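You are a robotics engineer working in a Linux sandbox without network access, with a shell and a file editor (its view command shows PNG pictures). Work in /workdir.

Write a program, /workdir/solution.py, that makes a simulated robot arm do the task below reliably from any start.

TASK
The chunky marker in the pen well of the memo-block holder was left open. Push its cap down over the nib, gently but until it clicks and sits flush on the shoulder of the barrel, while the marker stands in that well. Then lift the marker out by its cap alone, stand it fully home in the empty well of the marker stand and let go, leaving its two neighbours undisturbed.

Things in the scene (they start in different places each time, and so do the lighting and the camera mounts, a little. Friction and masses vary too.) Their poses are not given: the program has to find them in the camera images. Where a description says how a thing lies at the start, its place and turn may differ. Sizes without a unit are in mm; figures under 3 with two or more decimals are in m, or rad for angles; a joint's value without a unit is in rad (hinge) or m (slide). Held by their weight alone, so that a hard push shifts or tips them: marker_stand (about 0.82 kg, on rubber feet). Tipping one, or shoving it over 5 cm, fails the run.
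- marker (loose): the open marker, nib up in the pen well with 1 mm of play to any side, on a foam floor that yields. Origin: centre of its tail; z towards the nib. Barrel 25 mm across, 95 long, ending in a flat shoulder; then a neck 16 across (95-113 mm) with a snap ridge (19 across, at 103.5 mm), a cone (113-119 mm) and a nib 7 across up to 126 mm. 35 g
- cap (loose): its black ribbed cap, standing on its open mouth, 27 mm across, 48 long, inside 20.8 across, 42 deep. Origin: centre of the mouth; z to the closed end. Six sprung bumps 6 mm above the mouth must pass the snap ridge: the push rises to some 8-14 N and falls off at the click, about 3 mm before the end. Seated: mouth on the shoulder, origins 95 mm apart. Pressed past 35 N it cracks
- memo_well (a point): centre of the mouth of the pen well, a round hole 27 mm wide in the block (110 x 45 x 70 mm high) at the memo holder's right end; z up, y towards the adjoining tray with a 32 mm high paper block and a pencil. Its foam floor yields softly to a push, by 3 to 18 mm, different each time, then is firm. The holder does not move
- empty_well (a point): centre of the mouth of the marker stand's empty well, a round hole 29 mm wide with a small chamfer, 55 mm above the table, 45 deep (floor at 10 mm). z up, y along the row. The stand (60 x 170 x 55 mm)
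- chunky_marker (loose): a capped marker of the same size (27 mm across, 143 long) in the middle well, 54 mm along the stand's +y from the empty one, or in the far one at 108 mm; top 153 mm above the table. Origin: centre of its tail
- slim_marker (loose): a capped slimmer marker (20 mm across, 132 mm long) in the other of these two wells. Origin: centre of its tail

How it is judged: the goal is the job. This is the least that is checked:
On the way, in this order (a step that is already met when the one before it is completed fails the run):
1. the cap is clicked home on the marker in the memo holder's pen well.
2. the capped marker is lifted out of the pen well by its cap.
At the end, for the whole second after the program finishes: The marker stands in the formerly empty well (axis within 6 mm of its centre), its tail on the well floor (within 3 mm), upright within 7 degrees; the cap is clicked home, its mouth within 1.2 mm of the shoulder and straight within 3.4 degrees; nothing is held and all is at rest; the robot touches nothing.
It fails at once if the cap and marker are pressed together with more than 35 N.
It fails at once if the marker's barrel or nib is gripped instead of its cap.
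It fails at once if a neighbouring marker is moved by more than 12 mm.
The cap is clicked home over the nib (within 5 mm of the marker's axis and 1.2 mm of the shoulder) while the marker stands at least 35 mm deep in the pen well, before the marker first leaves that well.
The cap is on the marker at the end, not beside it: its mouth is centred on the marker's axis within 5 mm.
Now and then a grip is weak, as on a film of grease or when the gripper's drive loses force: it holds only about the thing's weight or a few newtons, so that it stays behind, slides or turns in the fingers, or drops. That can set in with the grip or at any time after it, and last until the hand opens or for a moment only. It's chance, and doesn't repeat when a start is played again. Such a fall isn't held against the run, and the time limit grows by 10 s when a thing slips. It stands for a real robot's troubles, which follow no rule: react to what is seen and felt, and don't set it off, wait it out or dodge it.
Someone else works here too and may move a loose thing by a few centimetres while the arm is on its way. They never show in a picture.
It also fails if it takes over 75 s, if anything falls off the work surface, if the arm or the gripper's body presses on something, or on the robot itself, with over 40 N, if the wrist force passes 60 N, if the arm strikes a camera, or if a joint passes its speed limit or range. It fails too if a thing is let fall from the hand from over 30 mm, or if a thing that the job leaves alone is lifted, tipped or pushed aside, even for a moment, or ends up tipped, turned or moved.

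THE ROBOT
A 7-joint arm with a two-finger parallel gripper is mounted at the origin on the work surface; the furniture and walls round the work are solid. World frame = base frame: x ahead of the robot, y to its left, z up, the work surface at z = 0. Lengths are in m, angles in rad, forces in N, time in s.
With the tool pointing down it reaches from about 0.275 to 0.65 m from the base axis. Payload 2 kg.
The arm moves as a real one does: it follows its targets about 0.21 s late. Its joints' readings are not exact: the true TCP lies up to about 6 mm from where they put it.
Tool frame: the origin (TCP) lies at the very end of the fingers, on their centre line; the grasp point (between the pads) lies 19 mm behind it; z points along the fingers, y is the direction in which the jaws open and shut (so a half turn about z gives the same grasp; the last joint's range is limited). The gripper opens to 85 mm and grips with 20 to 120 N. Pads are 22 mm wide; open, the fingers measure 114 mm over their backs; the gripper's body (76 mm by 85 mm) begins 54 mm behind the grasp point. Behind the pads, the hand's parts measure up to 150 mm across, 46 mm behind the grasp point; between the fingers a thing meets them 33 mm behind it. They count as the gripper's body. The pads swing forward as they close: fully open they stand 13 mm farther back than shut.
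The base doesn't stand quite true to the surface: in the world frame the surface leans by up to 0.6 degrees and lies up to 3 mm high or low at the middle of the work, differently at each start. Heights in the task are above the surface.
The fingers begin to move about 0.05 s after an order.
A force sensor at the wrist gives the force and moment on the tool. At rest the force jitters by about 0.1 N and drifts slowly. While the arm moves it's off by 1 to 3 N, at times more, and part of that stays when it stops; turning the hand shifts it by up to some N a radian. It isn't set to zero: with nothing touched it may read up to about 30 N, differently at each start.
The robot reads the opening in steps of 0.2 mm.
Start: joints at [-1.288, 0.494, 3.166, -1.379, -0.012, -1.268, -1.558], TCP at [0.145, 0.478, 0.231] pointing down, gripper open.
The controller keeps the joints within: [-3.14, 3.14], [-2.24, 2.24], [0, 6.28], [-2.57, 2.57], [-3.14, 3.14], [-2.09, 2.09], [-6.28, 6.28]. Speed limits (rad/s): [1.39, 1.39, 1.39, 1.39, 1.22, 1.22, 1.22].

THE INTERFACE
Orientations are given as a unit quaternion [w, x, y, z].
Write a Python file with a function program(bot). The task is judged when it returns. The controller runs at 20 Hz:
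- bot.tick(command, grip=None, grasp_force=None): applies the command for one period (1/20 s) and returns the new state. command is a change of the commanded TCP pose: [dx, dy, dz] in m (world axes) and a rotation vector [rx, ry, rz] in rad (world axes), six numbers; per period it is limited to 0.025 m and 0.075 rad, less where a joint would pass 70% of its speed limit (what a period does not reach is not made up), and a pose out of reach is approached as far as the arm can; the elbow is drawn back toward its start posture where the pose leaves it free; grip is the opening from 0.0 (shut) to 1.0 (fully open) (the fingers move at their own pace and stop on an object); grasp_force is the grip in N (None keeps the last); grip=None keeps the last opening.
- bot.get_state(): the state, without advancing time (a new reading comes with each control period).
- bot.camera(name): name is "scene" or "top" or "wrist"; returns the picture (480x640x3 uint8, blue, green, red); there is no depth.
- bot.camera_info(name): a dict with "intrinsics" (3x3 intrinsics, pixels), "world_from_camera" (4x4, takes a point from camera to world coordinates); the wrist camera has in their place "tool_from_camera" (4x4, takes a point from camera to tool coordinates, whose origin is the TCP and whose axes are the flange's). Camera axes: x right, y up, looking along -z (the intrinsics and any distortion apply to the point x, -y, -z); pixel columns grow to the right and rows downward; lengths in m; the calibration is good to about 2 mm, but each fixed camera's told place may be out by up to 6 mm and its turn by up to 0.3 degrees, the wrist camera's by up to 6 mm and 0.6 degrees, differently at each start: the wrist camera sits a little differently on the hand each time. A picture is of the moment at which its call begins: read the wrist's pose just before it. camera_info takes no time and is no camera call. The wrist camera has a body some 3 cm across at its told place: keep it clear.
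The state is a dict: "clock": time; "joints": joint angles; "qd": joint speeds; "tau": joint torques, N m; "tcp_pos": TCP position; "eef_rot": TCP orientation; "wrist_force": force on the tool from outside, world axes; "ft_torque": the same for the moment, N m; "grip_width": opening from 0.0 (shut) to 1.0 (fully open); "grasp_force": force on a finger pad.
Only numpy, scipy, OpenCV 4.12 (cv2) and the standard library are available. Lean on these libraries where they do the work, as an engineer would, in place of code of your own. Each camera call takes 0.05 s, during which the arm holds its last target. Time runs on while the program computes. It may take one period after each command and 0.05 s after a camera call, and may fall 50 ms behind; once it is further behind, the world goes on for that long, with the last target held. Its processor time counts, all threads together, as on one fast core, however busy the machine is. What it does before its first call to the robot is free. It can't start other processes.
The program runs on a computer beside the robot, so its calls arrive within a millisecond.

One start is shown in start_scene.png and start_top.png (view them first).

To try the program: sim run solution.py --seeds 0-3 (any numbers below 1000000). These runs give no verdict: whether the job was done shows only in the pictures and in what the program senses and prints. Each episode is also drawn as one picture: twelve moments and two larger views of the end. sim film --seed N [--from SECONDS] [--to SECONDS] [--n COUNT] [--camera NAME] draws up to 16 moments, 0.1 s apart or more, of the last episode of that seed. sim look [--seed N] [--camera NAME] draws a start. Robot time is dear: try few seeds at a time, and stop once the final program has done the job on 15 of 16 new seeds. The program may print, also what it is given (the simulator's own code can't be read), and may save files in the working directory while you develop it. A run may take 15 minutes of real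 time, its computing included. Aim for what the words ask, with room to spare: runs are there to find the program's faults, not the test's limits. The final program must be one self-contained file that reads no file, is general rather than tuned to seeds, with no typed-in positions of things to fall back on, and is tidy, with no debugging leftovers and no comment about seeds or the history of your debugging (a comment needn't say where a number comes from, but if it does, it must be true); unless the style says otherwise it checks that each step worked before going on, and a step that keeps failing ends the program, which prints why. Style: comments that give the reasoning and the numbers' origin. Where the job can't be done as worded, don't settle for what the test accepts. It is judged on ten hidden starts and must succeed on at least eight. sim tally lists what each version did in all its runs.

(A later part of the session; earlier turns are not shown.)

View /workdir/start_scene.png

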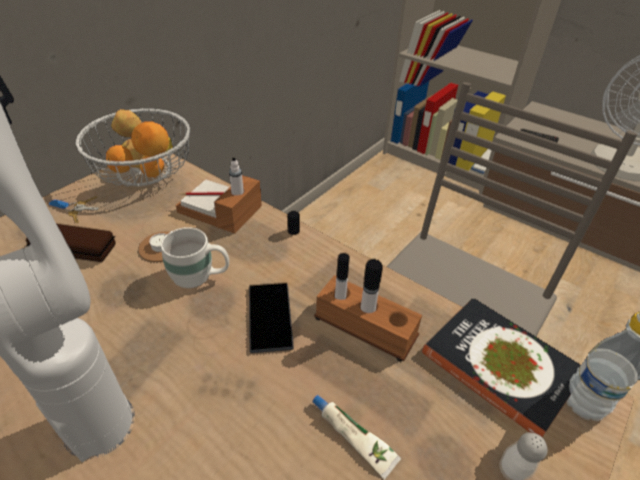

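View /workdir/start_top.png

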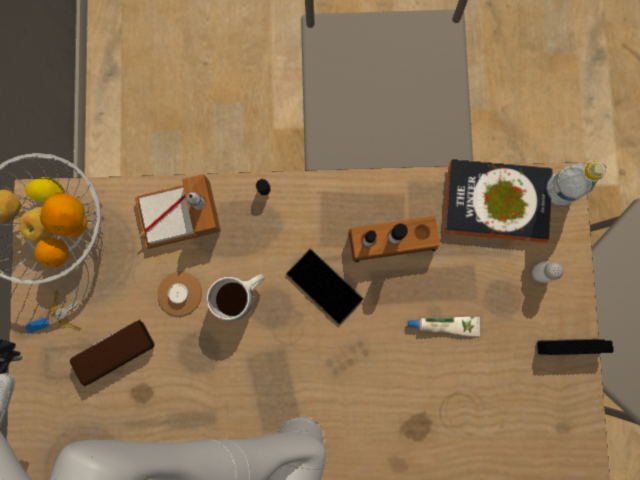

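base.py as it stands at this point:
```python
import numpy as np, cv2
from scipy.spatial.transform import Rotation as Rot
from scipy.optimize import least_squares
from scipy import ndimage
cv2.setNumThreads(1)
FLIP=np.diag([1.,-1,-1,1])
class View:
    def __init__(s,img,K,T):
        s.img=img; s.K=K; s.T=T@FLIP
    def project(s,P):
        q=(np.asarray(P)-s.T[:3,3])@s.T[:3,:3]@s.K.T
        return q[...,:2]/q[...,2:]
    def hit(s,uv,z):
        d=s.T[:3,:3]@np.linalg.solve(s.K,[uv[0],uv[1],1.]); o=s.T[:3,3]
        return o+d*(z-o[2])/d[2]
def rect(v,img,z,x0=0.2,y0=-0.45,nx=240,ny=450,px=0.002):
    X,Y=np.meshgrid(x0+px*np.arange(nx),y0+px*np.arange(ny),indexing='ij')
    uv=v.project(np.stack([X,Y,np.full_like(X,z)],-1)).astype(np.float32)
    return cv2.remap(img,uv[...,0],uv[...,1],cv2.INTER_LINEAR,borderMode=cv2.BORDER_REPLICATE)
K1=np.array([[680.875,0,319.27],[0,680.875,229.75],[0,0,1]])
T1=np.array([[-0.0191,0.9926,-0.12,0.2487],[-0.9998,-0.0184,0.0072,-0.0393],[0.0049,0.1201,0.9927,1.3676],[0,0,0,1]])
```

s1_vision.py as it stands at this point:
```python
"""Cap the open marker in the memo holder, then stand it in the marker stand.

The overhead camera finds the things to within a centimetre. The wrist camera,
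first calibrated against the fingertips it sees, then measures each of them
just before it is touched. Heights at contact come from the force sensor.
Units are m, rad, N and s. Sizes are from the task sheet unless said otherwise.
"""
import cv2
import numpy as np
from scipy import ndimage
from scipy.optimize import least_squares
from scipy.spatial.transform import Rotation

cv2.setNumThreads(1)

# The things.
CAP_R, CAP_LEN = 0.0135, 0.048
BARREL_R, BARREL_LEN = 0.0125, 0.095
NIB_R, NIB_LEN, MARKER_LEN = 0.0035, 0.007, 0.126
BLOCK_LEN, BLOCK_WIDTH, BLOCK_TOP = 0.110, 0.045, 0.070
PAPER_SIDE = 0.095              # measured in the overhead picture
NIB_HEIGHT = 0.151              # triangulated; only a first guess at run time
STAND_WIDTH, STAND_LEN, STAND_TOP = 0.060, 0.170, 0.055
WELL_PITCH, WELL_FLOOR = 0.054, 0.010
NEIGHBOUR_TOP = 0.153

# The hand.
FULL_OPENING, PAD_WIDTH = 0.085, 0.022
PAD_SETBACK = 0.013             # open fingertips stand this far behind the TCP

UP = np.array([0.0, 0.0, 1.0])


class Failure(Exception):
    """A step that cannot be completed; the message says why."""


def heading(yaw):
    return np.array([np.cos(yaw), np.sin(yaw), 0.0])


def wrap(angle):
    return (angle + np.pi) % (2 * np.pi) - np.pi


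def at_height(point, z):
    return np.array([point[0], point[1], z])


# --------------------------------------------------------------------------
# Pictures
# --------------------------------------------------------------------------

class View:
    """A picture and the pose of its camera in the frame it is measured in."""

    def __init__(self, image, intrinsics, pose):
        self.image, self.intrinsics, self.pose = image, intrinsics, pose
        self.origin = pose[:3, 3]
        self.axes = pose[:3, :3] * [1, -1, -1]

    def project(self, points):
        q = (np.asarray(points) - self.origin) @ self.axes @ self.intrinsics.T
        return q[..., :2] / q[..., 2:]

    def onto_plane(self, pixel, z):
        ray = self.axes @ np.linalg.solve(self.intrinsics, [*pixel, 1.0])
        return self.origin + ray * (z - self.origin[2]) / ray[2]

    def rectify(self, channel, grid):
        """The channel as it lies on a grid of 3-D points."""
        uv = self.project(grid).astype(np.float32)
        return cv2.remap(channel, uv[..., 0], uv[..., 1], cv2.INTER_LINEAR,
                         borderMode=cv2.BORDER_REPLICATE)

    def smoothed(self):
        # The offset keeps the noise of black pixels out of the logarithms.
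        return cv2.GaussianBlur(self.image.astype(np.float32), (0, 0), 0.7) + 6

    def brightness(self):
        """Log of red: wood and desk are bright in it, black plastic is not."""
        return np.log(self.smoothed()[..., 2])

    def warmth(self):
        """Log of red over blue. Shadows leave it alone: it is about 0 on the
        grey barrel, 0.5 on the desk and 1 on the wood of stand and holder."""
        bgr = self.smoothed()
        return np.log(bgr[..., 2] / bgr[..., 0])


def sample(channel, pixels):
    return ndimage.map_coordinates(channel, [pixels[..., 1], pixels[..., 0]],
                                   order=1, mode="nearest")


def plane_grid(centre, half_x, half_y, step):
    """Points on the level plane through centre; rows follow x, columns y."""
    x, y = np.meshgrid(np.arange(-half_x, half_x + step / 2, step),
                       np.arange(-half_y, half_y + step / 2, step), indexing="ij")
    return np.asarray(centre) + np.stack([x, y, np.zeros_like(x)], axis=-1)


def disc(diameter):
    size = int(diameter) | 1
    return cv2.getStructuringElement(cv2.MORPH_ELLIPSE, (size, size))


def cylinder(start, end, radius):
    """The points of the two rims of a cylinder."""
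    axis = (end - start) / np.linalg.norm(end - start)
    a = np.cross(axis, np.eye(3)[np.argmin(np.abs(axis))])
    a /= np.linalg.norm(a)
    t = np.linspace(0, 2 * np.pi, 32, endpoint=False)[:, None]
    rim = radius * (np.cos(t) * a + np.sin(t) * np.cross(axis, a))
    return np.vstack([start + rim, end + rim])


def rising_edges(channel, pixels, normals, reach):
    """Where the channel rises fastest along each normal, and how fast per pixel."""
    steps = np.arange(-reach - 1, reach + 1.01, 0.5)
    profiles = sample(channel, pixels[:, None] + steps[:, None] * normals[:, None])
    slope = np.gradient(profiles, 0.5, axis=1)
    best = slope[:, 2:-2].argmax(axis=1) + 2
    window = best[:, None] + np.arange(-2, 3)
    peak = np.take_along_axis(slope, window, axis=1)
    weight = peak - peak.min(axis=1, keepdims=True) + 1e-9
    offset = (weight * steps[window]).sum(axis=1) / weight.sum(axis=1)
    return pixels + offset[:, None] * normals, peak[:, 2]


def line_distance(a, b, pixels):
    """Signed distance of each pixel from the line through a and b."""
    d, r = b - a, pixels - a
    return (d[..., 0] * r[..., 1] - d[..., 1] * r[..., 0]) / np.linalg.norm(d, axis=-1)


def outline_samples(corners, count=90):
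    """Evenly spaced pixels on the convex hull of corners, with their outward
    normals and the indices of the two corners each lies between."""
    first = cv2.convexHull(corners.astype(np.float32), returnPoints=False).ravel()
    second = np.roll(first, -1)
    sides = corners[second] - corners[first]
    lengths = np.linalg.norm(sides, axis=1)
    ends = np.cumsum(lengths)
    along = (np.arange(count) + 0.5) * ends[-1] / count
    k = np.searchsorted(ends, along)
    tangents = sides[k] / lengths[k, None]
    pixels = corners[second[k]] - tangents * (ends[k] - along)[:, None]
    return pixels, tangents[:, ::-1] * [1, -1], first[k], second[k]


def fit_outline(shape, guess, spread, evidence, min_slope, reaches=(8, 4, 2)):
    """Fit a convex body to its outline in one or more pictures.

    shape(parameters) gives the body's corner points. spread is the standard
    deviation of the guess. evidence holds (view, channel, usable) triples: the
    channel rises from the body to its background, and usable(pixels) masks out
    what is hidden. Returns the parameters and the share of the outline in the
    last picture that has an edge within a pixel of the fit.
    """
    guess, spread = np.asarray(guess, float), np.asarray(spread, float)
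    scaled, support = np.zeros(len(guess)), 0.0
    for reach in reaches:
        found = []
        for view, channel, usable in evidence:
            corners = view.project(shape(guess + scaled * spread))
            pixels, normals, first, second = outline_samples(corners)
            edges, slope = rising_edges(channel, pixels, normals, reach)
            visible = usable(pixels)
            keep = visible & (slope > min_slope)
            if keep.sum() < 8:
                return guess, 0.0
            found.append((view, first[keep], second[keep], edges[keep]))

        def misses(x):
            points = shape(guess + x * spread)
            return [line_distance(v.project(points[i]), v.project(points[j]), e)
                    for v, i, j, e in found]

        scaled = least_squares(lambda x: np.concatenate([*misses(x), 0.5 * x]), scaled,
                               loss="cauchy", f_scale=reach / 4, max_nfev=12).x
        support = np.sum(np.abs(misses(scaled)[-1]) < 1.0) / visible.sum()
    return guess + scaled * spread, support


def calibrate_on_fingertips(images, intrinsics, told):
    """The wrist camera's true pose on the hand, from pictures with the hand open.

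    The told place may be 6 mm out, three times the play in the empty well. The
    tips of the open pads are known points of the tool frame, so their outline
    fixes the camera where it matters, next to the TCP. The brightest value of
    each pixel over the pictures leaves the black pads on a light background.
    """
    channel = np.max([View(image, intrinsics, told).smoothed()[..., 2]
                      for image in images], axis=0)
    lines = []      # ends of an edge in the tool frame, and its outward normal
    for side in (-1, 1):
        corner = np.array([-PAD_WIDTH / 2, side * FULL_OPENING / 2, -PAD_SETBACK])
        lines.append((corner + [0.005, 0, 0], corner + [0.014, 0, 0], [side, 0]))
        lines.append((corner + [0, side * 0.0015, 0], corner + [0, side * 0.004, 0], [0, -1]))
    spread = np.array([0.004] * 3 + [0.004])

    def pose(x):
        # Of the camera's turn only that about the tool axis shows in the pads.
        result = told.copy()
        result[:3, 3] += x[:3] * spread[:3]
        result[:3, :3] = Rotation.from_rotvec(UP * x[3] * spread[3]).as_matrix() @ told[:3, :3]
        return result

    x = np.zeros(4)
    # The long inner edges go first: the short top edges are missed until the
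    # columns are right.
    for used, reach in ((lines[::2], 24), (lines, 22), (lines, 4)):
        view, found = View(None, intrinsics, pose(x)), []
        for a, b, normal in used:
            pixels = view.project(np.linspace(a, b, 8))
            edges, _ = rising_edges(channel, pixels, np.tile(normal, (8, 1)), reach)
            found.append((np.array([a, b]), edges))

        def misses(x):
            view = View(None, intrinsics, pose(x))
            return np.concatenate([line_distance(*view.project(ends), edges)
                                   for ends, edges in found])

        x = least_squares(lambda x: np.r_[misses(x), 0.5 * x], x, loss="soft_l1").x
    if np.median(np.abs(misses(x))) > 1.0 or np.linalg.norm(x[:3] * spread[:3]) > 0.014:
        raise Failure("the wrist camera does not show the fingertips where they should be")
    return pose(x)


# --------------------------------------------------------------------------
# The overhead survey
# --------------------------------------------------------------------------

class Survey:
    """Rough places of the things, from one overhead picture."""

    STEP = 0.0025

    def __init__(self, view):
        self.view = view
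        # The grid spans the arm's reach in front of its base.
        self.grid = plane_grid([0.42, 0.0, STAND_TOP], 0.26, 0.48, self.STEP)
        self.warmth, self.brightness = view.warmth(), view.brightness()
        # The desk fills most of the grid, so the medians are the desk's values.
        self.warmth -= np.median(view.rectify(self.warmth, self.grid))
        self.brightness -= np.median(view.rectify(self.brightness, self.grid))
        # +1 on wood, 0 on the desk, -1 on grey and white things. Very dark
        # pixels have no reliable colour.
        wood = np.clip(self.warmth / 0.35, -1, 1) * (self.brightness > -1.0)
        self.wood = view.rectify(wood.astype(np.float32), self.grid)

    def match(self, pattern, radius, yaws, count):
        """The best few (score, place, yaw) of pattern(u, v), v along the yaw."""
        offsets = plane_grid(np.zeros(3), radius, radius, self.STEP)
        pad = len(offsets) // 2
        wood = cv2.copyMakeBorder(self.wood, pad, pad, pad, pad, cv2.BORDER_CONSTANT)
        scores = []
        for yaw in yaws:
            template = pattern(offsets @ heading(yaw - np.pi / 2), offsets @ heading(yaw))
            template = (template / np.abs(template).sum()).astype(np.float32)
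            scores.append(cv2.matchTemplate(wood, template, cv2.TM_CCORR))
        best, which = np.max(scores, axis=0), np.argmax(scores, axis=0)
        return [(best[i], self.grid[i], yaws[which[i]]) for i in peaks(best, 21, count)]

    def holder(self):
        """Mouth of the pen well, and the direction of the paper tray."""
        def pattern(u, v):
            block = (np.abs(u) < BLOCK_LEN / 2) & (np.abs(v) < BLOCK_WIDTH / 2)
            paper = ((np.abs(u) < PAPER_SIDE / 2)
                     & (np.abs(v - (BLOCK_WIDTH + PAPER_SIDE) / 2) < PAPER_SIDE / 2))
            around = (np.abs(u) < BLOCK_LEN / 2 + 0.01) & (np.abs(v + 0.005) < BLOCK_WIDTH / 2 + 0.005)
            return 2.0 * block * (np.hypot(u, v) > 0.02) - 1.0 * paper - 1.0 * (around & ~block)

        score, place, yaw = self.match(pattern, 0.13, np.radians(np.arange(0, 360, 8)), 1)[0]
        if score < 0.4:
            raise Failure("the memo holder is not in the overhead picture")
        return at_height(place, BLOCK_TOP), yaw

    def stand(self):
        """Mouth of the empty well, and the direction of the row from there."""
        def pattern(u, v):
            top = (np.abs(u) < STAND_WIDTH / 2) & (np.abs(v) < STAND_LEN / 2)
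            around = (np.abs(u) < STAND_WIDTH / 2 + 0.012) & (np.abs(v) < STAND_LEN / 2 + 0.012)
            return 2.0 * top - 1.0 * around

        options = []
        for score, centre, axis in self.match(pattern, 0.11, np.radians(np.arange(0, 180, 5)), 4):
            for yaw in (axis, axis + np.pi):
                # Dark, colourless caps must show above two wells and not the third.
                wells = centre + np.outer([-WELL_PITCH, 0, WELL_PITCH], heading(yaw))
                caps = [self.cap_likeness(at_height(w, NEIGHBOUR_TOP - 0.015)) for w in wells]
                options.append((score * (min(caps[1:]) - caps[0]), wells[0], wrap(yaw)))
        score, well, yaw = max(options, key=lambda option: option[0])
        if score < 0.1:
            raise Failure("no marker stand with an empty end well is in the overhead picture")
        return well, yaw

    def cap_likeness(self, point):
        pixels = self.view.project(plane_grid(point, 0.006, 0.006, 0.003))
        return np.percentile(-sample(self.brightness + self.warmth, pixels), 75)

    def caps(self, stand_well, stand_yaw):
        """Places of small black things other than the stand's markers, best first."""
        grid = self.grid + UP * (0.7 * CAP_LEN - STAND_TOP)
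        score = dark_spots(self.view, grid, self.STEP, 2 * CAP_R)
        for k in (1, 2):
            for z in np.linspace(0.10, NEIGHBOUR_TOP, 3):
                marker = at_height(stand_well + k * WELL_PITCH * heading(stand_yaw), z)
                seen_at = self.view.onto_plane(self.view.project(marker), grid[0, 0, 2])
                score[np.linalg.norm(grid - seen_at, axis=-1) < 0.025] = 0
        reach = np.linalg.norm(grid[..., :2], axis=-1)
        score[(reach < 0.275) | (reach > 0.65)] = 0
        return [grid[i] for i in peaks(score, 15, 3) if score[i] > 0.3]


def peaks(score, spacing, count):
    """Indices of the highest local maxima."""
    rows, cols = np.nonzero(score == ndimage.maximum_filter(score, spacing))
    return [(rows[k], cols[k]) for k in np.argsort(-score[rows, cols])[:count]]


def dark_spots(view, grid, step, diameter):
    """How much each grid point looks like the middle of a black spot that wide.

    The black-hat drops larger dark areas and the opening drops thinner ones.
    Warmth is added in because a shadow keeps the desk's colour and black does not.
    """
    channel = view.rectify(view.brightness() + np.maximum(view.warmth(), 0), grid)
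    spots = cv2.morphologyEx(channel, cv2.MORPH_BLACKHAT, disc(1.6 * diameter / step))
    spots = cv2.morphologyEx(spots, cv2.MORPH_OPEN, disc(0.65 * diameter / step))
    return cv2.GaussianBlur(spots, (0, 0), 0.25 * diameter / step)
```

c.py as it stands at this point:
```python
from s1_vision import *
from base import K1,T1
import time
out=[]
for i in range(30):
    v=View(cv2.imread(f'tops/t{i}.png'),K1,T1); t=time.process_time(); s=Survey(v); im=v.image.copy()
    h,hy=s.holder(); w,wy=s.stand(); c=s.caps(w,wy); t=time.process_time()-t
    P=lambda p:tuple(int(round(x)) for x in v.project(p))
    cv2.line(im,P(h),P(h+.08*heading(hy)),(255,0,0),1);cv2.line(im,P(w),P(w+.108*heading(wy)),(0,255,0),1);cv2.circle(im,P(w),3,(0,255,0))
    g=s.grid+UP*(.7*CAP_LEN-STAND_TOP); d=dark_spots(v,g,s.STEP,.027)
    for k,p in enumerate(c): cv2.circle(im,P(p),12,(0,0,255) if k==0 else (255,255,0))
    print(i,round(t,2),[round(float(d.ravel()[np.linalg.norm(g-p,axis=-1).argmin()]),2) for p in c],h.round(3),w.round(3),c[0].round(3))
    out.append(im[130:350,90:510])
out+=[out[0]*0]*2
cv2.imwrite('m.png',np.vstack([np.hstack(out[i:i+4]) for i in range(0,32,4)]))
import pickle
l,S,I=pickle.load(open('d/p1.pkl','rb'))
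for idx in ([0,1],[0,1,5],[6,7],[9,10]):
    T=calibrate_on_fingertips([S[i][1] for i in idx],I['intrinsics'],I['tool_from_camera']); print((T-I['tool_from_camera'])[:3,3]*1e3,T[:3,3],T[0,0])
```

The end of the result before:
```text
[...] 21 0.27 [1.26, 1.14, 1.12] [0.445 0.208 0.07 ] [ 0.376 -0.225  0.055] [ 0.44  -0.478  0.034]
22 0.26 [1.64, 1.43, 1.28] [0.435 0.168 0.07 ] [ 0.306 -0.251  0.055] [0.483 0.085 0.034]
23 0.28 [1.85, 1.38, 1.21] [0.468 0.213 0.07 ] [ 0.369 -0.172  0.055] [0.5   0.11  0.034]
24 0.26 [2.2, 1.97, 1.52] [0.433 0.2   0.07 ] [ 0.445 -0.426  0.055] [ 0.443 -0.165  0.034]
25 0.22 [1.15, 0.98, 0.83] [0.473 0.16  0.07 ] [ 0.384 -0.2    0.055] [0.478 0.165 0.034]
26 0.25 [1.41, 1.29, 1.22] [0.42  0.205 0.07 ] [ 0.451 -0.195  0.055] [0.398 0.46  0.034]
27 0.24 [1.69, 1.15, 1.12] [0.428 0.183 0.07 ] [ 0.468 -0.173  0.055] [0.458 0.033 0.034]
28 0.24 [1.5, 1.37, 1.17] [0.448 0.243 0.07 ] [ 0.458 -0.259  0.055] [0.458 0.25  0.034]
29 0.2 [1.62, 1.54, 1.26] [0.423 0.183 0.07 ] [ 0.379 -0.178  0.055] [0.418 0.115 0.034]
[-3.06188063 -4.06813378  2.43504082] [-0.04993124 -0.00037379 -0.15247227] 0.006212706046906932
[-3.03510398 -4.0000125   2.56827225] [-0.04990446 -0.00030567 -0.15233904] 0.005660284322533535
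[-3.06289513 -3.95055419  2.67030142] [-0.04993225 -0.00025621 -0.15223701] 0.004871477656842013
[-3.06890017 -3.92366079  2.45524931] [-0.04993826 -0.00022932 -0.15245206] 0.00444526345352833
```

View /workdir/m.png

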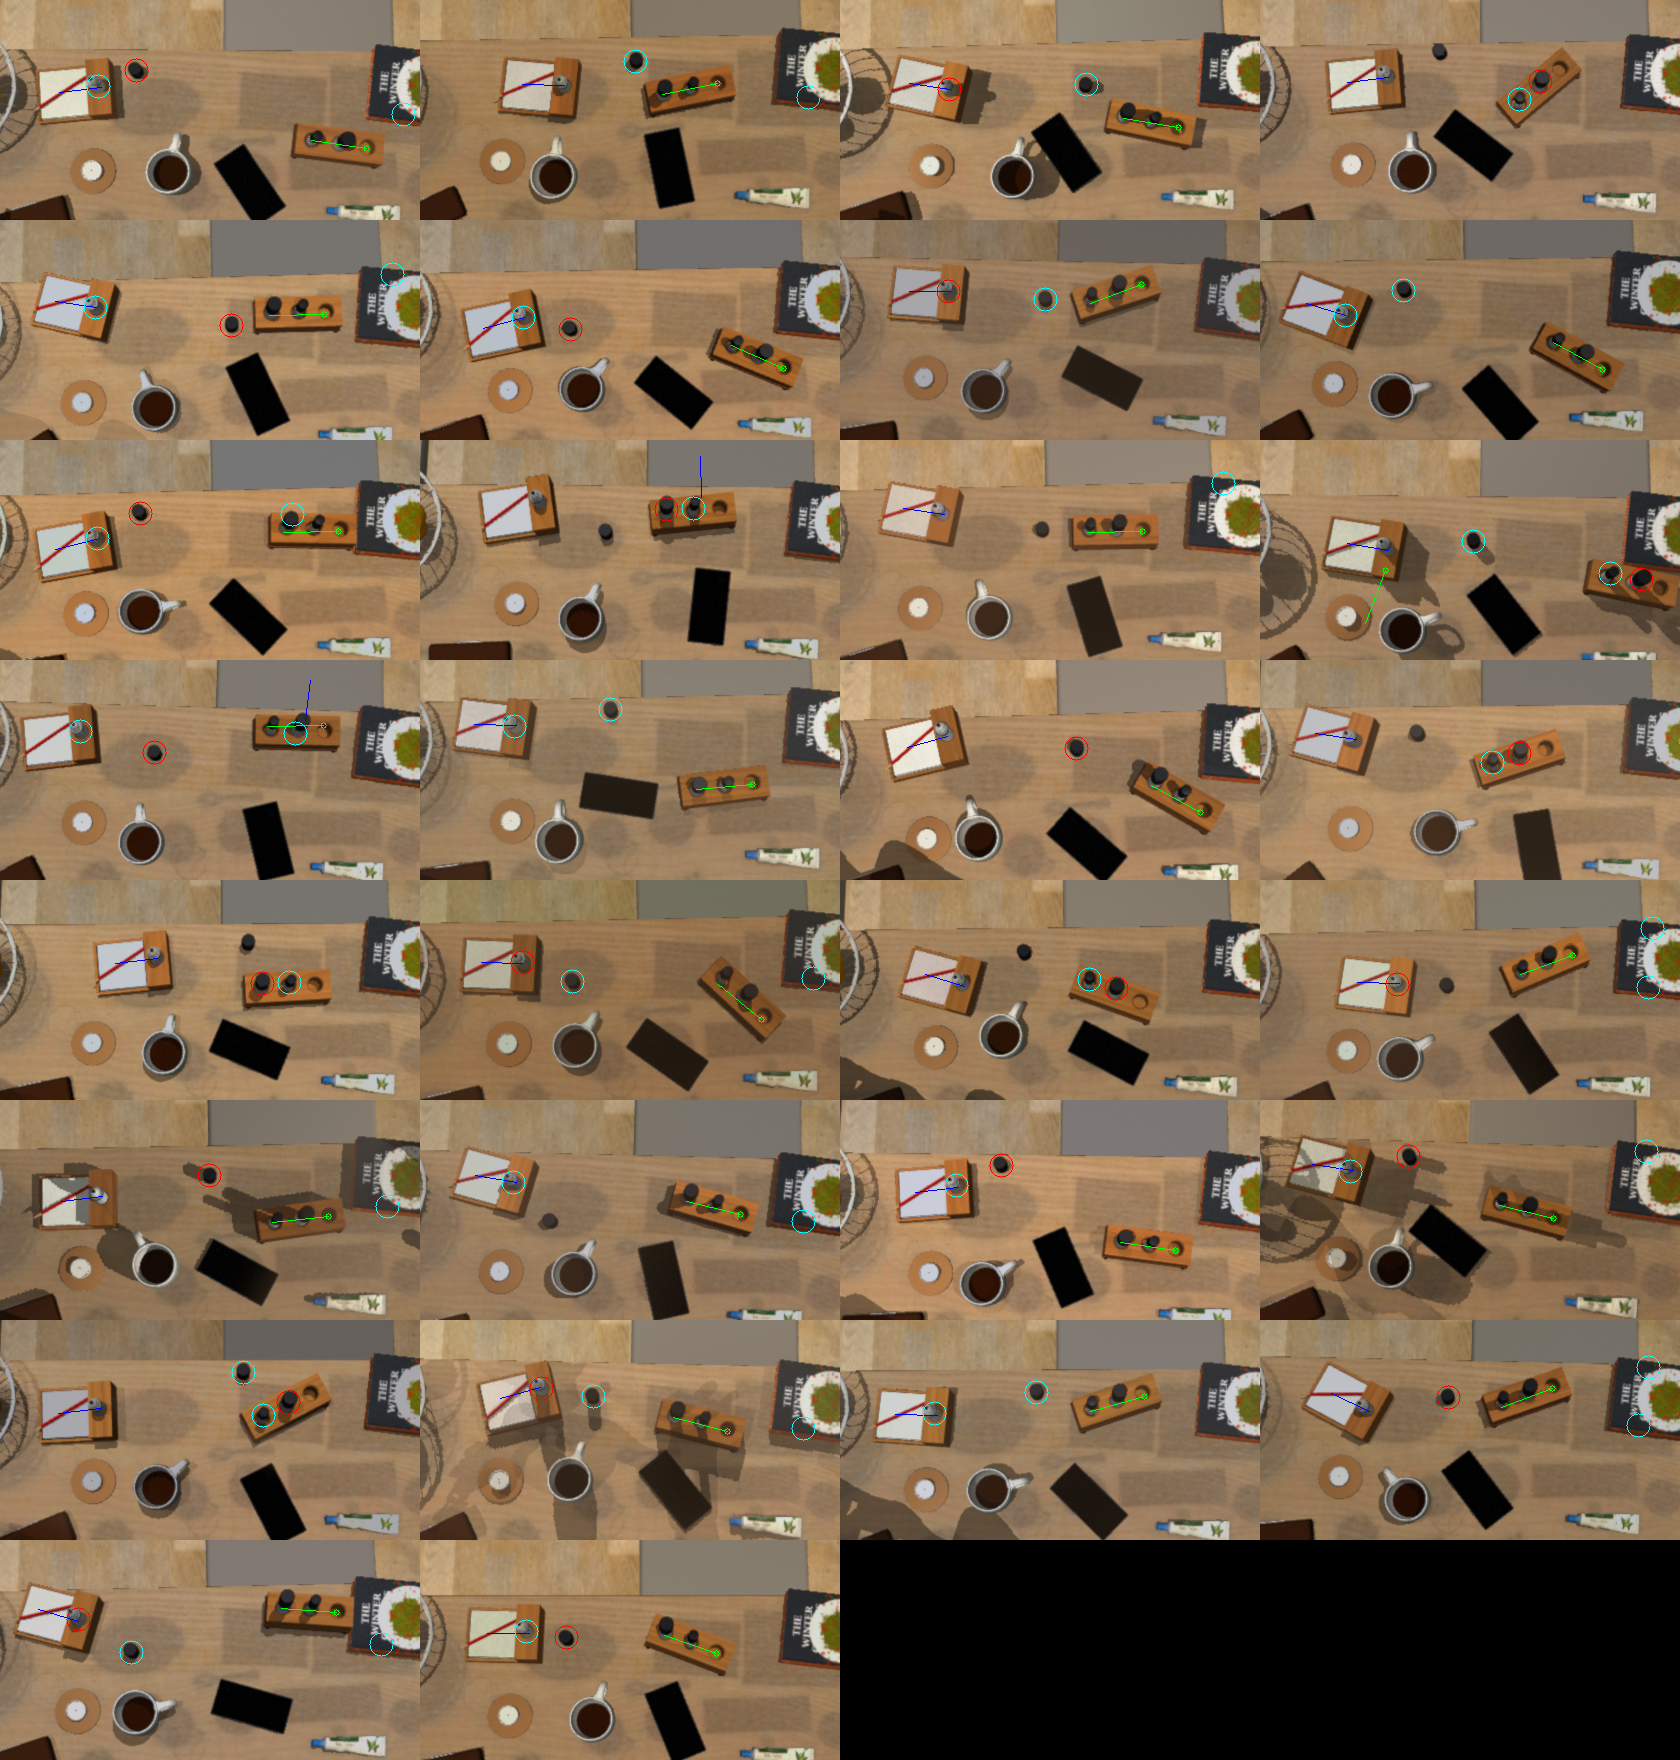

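```bash
cd /workdir; python3 - <<'E'
s=open('s1_vision.py').read()
a=s.index('class Survey:')
s=s[:a]+'''class Survey:
    """Rough places of the things, from one overhead picture."""

    STEP = 0.0025

    def __init__(self, view):
        self.view = view
        # The grid spans the arm's reach in front of its base.
        self.grid = plane_grid([0.42, 0.0, STAND_TOP], 0.26, 0.48, self.STEP)
        self.warmth, self.brightness = view.warmth(), view.brightness()
        # The desk fills most of the grid, so the medians are the desk's values.
        self.warmth -= np.median(view.rectify(self.warmth, self.grid))
        self.brightness -= np.median(view.rectify(self.brightness, self.grid))
        # +1 on wood, 0 on the desk, -1 on grey and white things. Very dark
        # pixels have no reliable colour.
        wood = np.clip(self.warmth / 0.3, -1, 1) * (self.brightness > -1.2)
        self.wood = view.rectify(wood.astype(np.float32), self.grid)

    def match(self, channel, pattern, radius, yaws, count):
        """The best few (correlation, place, yaw) of a pattern in a channel.

        pattern(u, v), with v along the yaw, gives the values and where they apply.
        """
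        offsets = plane_grid(np.zeros(3), radius, radius, self.STEP)
        pad = len(offsets) // 2
        padded = cv2.copyMakeBorder(channel, pad, pad, pad, pad, cv2.BORDER_CONSTANT)
        scores = []
        for yaw in yaws:
            values, mask = pattern(offsets @ heading(yaw - np.pi / 2), offsets @ heading(yaw))
            values, mask = (values * mask).astype(np.float32), mask.astype(np.float32)
            product = cv2.matchTemplate(padded, values, cv2.TM_CCORR)
            energy = cv2.matchTemplate(padded ** 2, mask, cv2.TM_CCORR)
            scores.append(2 * product / (energy + np.sum(values ** 2)))
        best, which = np.max(scores, axis=0), np.argmax(scores, axis=0)
        return [(best[i], self.grid[i], yaws[which[i]]) for i in peaks(best, 21, count)]

    def holder(self):
        """Mouth of the pen well, and the direction of the paper tray."""
        def pattern(u, v):
            block = (np.abs(u) < BLOCK_LEN / 2) & (np.abs(v) < BLOCK_WIDTH / 2)
            paper = ((np.abs(u) < PAPER_SIDE / 2)
                     & (np.abs(v - (BLOCK_WIDTH + PAPER_SIDE) / 2) < PAPER_SIDE / 2))
            around = (np.abs(u) < BLOCK_LEN / 2 + 0.015) & (v > -0.04) & (v < 0.02)
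            return 1.0 * block - paper, (block | paper | around) & (np.hypot(u, v) > 0.02)

        yaws = np.radians(np.arange(0, 360, 9))
        score, place, yaw = self.match(self.wood, pattern, 0.13, yaws, 1)[0]
        if score < 0.5:
            raise Failure("the memo holder is not in the overhead picture")
        return at_height(place, BLOCK_TOP), yaw

    def stand(self):
        """Mouth of the empty well, and the direction of the row from there."""
        def pattern(u, v):
            top = (np.abs(u) < STAND_WIDTH / 2) & (np.abs(v) < STAND_LEN / 2)
            around = (np.abs(u) < STAND_WIDTH / 2 + 0.025) & (np.abs(v) < STAND_LEN / 2 + 0.025)
            return 1.0 * top, around

        # Closing fills the patches of the top that the markers hide.
        solid = cv2.morphologyEx(np.maximum(self.wood, 0), cv2.MORPH_CLOSE, disc(0.03 / self.STEP))
        yaws = np.radians(np.arange(0, 180, 5))
        for score, centre, axis in self.match(solid, pattern, 0.125, yaws, 3):
            for yaw in (axis, axis + np.pi):
                # Black caps must show above two wells and not above the third.
                wells = centre + np.outer([-WELL_PITCH, 0, WELL_PITCH], heading(yaw))
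                black = [self.blackness(at_height(w, NEIGHBOUR_TOP - 0.015)) for w in wells]
                if score > 0.6 and min(black[1:]) > max(black[0] + 0.2, 0.5):
                    return wells[0], wrap(yaw)
        raise Failure("no marker stand with an empty end well is in the overhead picture")

    def blackness(self, point):
        pixels = self.view.project(plane_grid(point, 0.009, 0.009, 0.003))
        return np.percentile(-sample(self.brightness + self.warmth, pixels), 80)

    def caps(self):
        """Places of black spots of the cap's size on bare desk, best first."""
        grid = self.grid + UP * (0.7 * CAP_LEN - STAND_TOP)
        brightness = self.view.rectify(self.brightness, grid)
        warmth = self.view.rectify(self.warmth, grid)
        desk = ((np.abs(warmth) < 0.15) & (brightness > -1.0)).astype(np.float32)
        distance = np.linalg.norm(plane_grid(np.zeros(3), 0.03, 0.03, self.STEP), axis=-1)
        ring = ((distance > 0.022) & (distance < 0.03)).astype(np.float32)
        on_desk = cv2.filter2D(desk, -1, ring / ring.sum())
        score = dark_spots(brightness + np.minimum(warmth, 0), 2 * CAP_R / self.STEP)
        reach = np.linalg.norm(grid[..., :2], axis=-1)
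        score *= on_desk ** 2 * (reach > 0.275) * (reach < 0.65)
        return [grid[i] for i in peaks(score, 15, 3) if score[i] > 0.15]


def peaks(score, spacing, count):
    """Indices of the highest local maxima."""
    rows, cols = np.nonzero(score == ndimage.maximum_filter(score, spacing))
    return [(rows[k], cols[k]) for k in np.argsort(-score[rows, cols])[:count]]


def dark_spots(channel, diameter):
    """How far each pixel lies in the middle of a dark spot that many pixels wide.

    The black-hat drops larger dark areas and the opening drops thinner ones.
    """
    spots = cv2.morphologyEx(channel, cv2.MORPH_BLACKHAT, disc(1.6 * diameter))
    spots = cv2.morphologyEx(spots, cv2.MORPH_OPEN, disc(0.65 * diameter))
    return cv2.GaussianBlur(spots, (0, 0), 0.25 * diameter)
'''
open('s1_vision.py','w').write(s)
E
cat > c.py <<'E'
import s1_vision
from s1_vision import *
from base import K1,T1
import time
out=[]
m0=Survey.match
def m(s,*a):
    r=m0(s,*a); print([round(float(x[0]),2) for x in r],end=' '); return r
Survey.match=m
b0=Survey.blackness
def b(s,p):
    r=b0(s,p); print(round(float(r),2),end=' '); return r
Survey.blackness=b
p0=peaks
def pk(sc,sp,c):
    r=p0(sc,sp,c)
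    if sp==15: print('cap',[round(float(sc[i]),2) for i in r],end=' ')
    return r
s1_vision.peaks=pk
for i in range(30):
    v=View(cv2.imread(f'tops/t{i}.png'),K1,T1); t=time.process_time(); s=Survey(v); im=v.image.copy()
    h,hy=s.holder(); w,wy=s.stand(); c=s.caps(); t=time.process_time()-t
    P=lambda p:tuple(int(round(x)) for x in v.project(p))
    cv2.line(im,P(h),P(h+.08*heading(hy)),(255,0,0),1);cv2.line(im,P(w),P(w+.108*heading(wy)),(0,255,0),1);cv2.circle(im,P(w),3,(0,255,0))
    for k,p in enumerate(c): cv2.circle(im,P(p),12,(0,0,255) if k==0 else (255,255,0))
    print(i,round(t,2))
    out.append(im[130:350,90:510])
out+=[out[0]*0]*2
cv2.imwrite('m.png',np.vstack([np.hstack(out[i:i+4]) for i in range(0,32,4)]))
E
python3 c.py
```

View /workdir/m.png

```text
[0.88] [0.9, 0.86, 0.83] -0.1 2.27 1.91 cap [1.6, 0.42, 0.27] 0 0.45
[0.89] [0.92, 0.88, 0.8] 0.22 2.21 2.34 cap [2.64, 1.87, 0.48] 1 0.36
[0.88] [0.93, 0.86, 0.82] -0.04 1.99 2.09 cap [1.54, 0.46, 0.43] 2 0.39
[0.89] [0.94, 0.87, 0.77] 0.14 2.06 1.45 cap [1.33, 0.38, 0.29] 3 0.37
[0.88] [0.85, 0.84, 0.82] 0.11 2.2 2.55 cap [1.49, 0.79, 0.3] 4 0.3
[0.91] [0.9, 0.88, 0.86] 0.42 2.42 1.83 cap [1.36, 0.67, 0.32] 5 0.43
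[0.85] [0.92, 0.89, 0.86] 0.11 1.13 1.09 cap [1.02, 0.37, 0.22] 6 0.44
[0.88] [0.91, 0.82, 0.81] 0.39 2.52 1.8 cap [1.7, 1.39, 0.34] 7 0.43
[0.9] [0.87, 0.86, 0.82] 0.17 2.18 2.56 cap [1.57, 0.54, 0.44] 8 0.44
[0.87] [0.92, 0.9, 0.88] 0.19 0.22 0.33 0.33 0.22 0.19 0.17 2.15 2.53 cap [1.32, 1.08, 0.47] 9 0.44
[0.88] [0.94, 0.8, 0.78] 0.14 1.53 1.39 cap [1.12, 0.94, 0.27] 10 0.43
[0.87] [0.85, 0.84, 0.81] -3.36 -2.77 -2.8 -2.8 -2.77 -3.36 -0.02 2.65 2.27 cap [1.88, 0.5, 0.36] 11 0.43
[0.86] [0.9, 0.85, 0.84] 0.16 2.67 2.28 cap [1.35, 0.3, 0.27] 12 0.43
[0.88] [0.94, 0.87, 0.87] 0.2 1.19 1.13 cap [1.1, 0.34, 0.27] 13 0.42
[0.87] [0.9, 0.85, 0.8] 0.33 1.91 2.09 cap [1.54, 0.6, 0.51] 14 0.42
[0.87] [0.9, 0.87, 0.82] 0.28 1.04 1.01 cap [0.96, 0.31, 0.28] 15 0.43
[0.89] [0.93, 0.89, 0.88] 0.05 2.16 2.27 cap [1.56, 0.75, 0.46] 16 0.44
[0.88] [0.91, 0.85, 0.81] 0.32 1.31 1.27 cap [0.99, 0.48, 0.23] 17 0.44
[0.87] [0.92, 0.88, 0.8] -0.18 2.19 1.95 cap [1.75, 1.14, 0.38] 18 0.44
[0.86] [0.93, 0.86, 0.79] -0.31 2.17 1.63 cap [0.94, 0.49, 0.44] 19 0.43
[0.89] [0.93, 0.8, 0.79] 0.3 1.22 1.8 cap [1.76, 0.76, 0.54] 20 0.43
[0.87] [0.9, 0.83, 0.81] 0.19 1.47 1.33 cap [0.91, 0.41, 0.33] 21 0.32
[0.9] [0.92, 0.88, 0.8] -0.19 1.71 1.86 cap [1.55, 0.58, 0.48] 22 0.33
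[0.88] [0.93, 0.87, 0.84] 0.09 2.28 2.05 cap [1.88, 0.46, 0.33] 23 0.35
[0.86] [0.92, 0.87, 0.85] 0.1 2.09 1.85 cap [1.5, 0.37, 0.21] 24 0.4
[0.86] [0.94, 0.83, 0.82] 0.32 1.22 1.18 cap [0.98, 0.5, 0.41] 25 0.41
[0.87] [0.92, 0.85, 0.82] -0.1 1.39 1.22 cap [1.2, 0.5, 0.35] 26 0.36
[0.86] [0.93, 0.92, 0.83] 0.24 0.23 0.45 0.45 0.23 0.24 0.07 2.69 2.22 cap [1.72, 0.4, 0.28] 27 0.32
[0.87] [0.89, 0.86, 0.84] 0.27 2.46 2.62 cap [1.4, 0.5, 0.46] 28 0.38
[0.89] [0.92, 0.86, 0.81] -0.06 2.02 2.27 cap [1.62, 0.71, 0.41] 29 0.33
```

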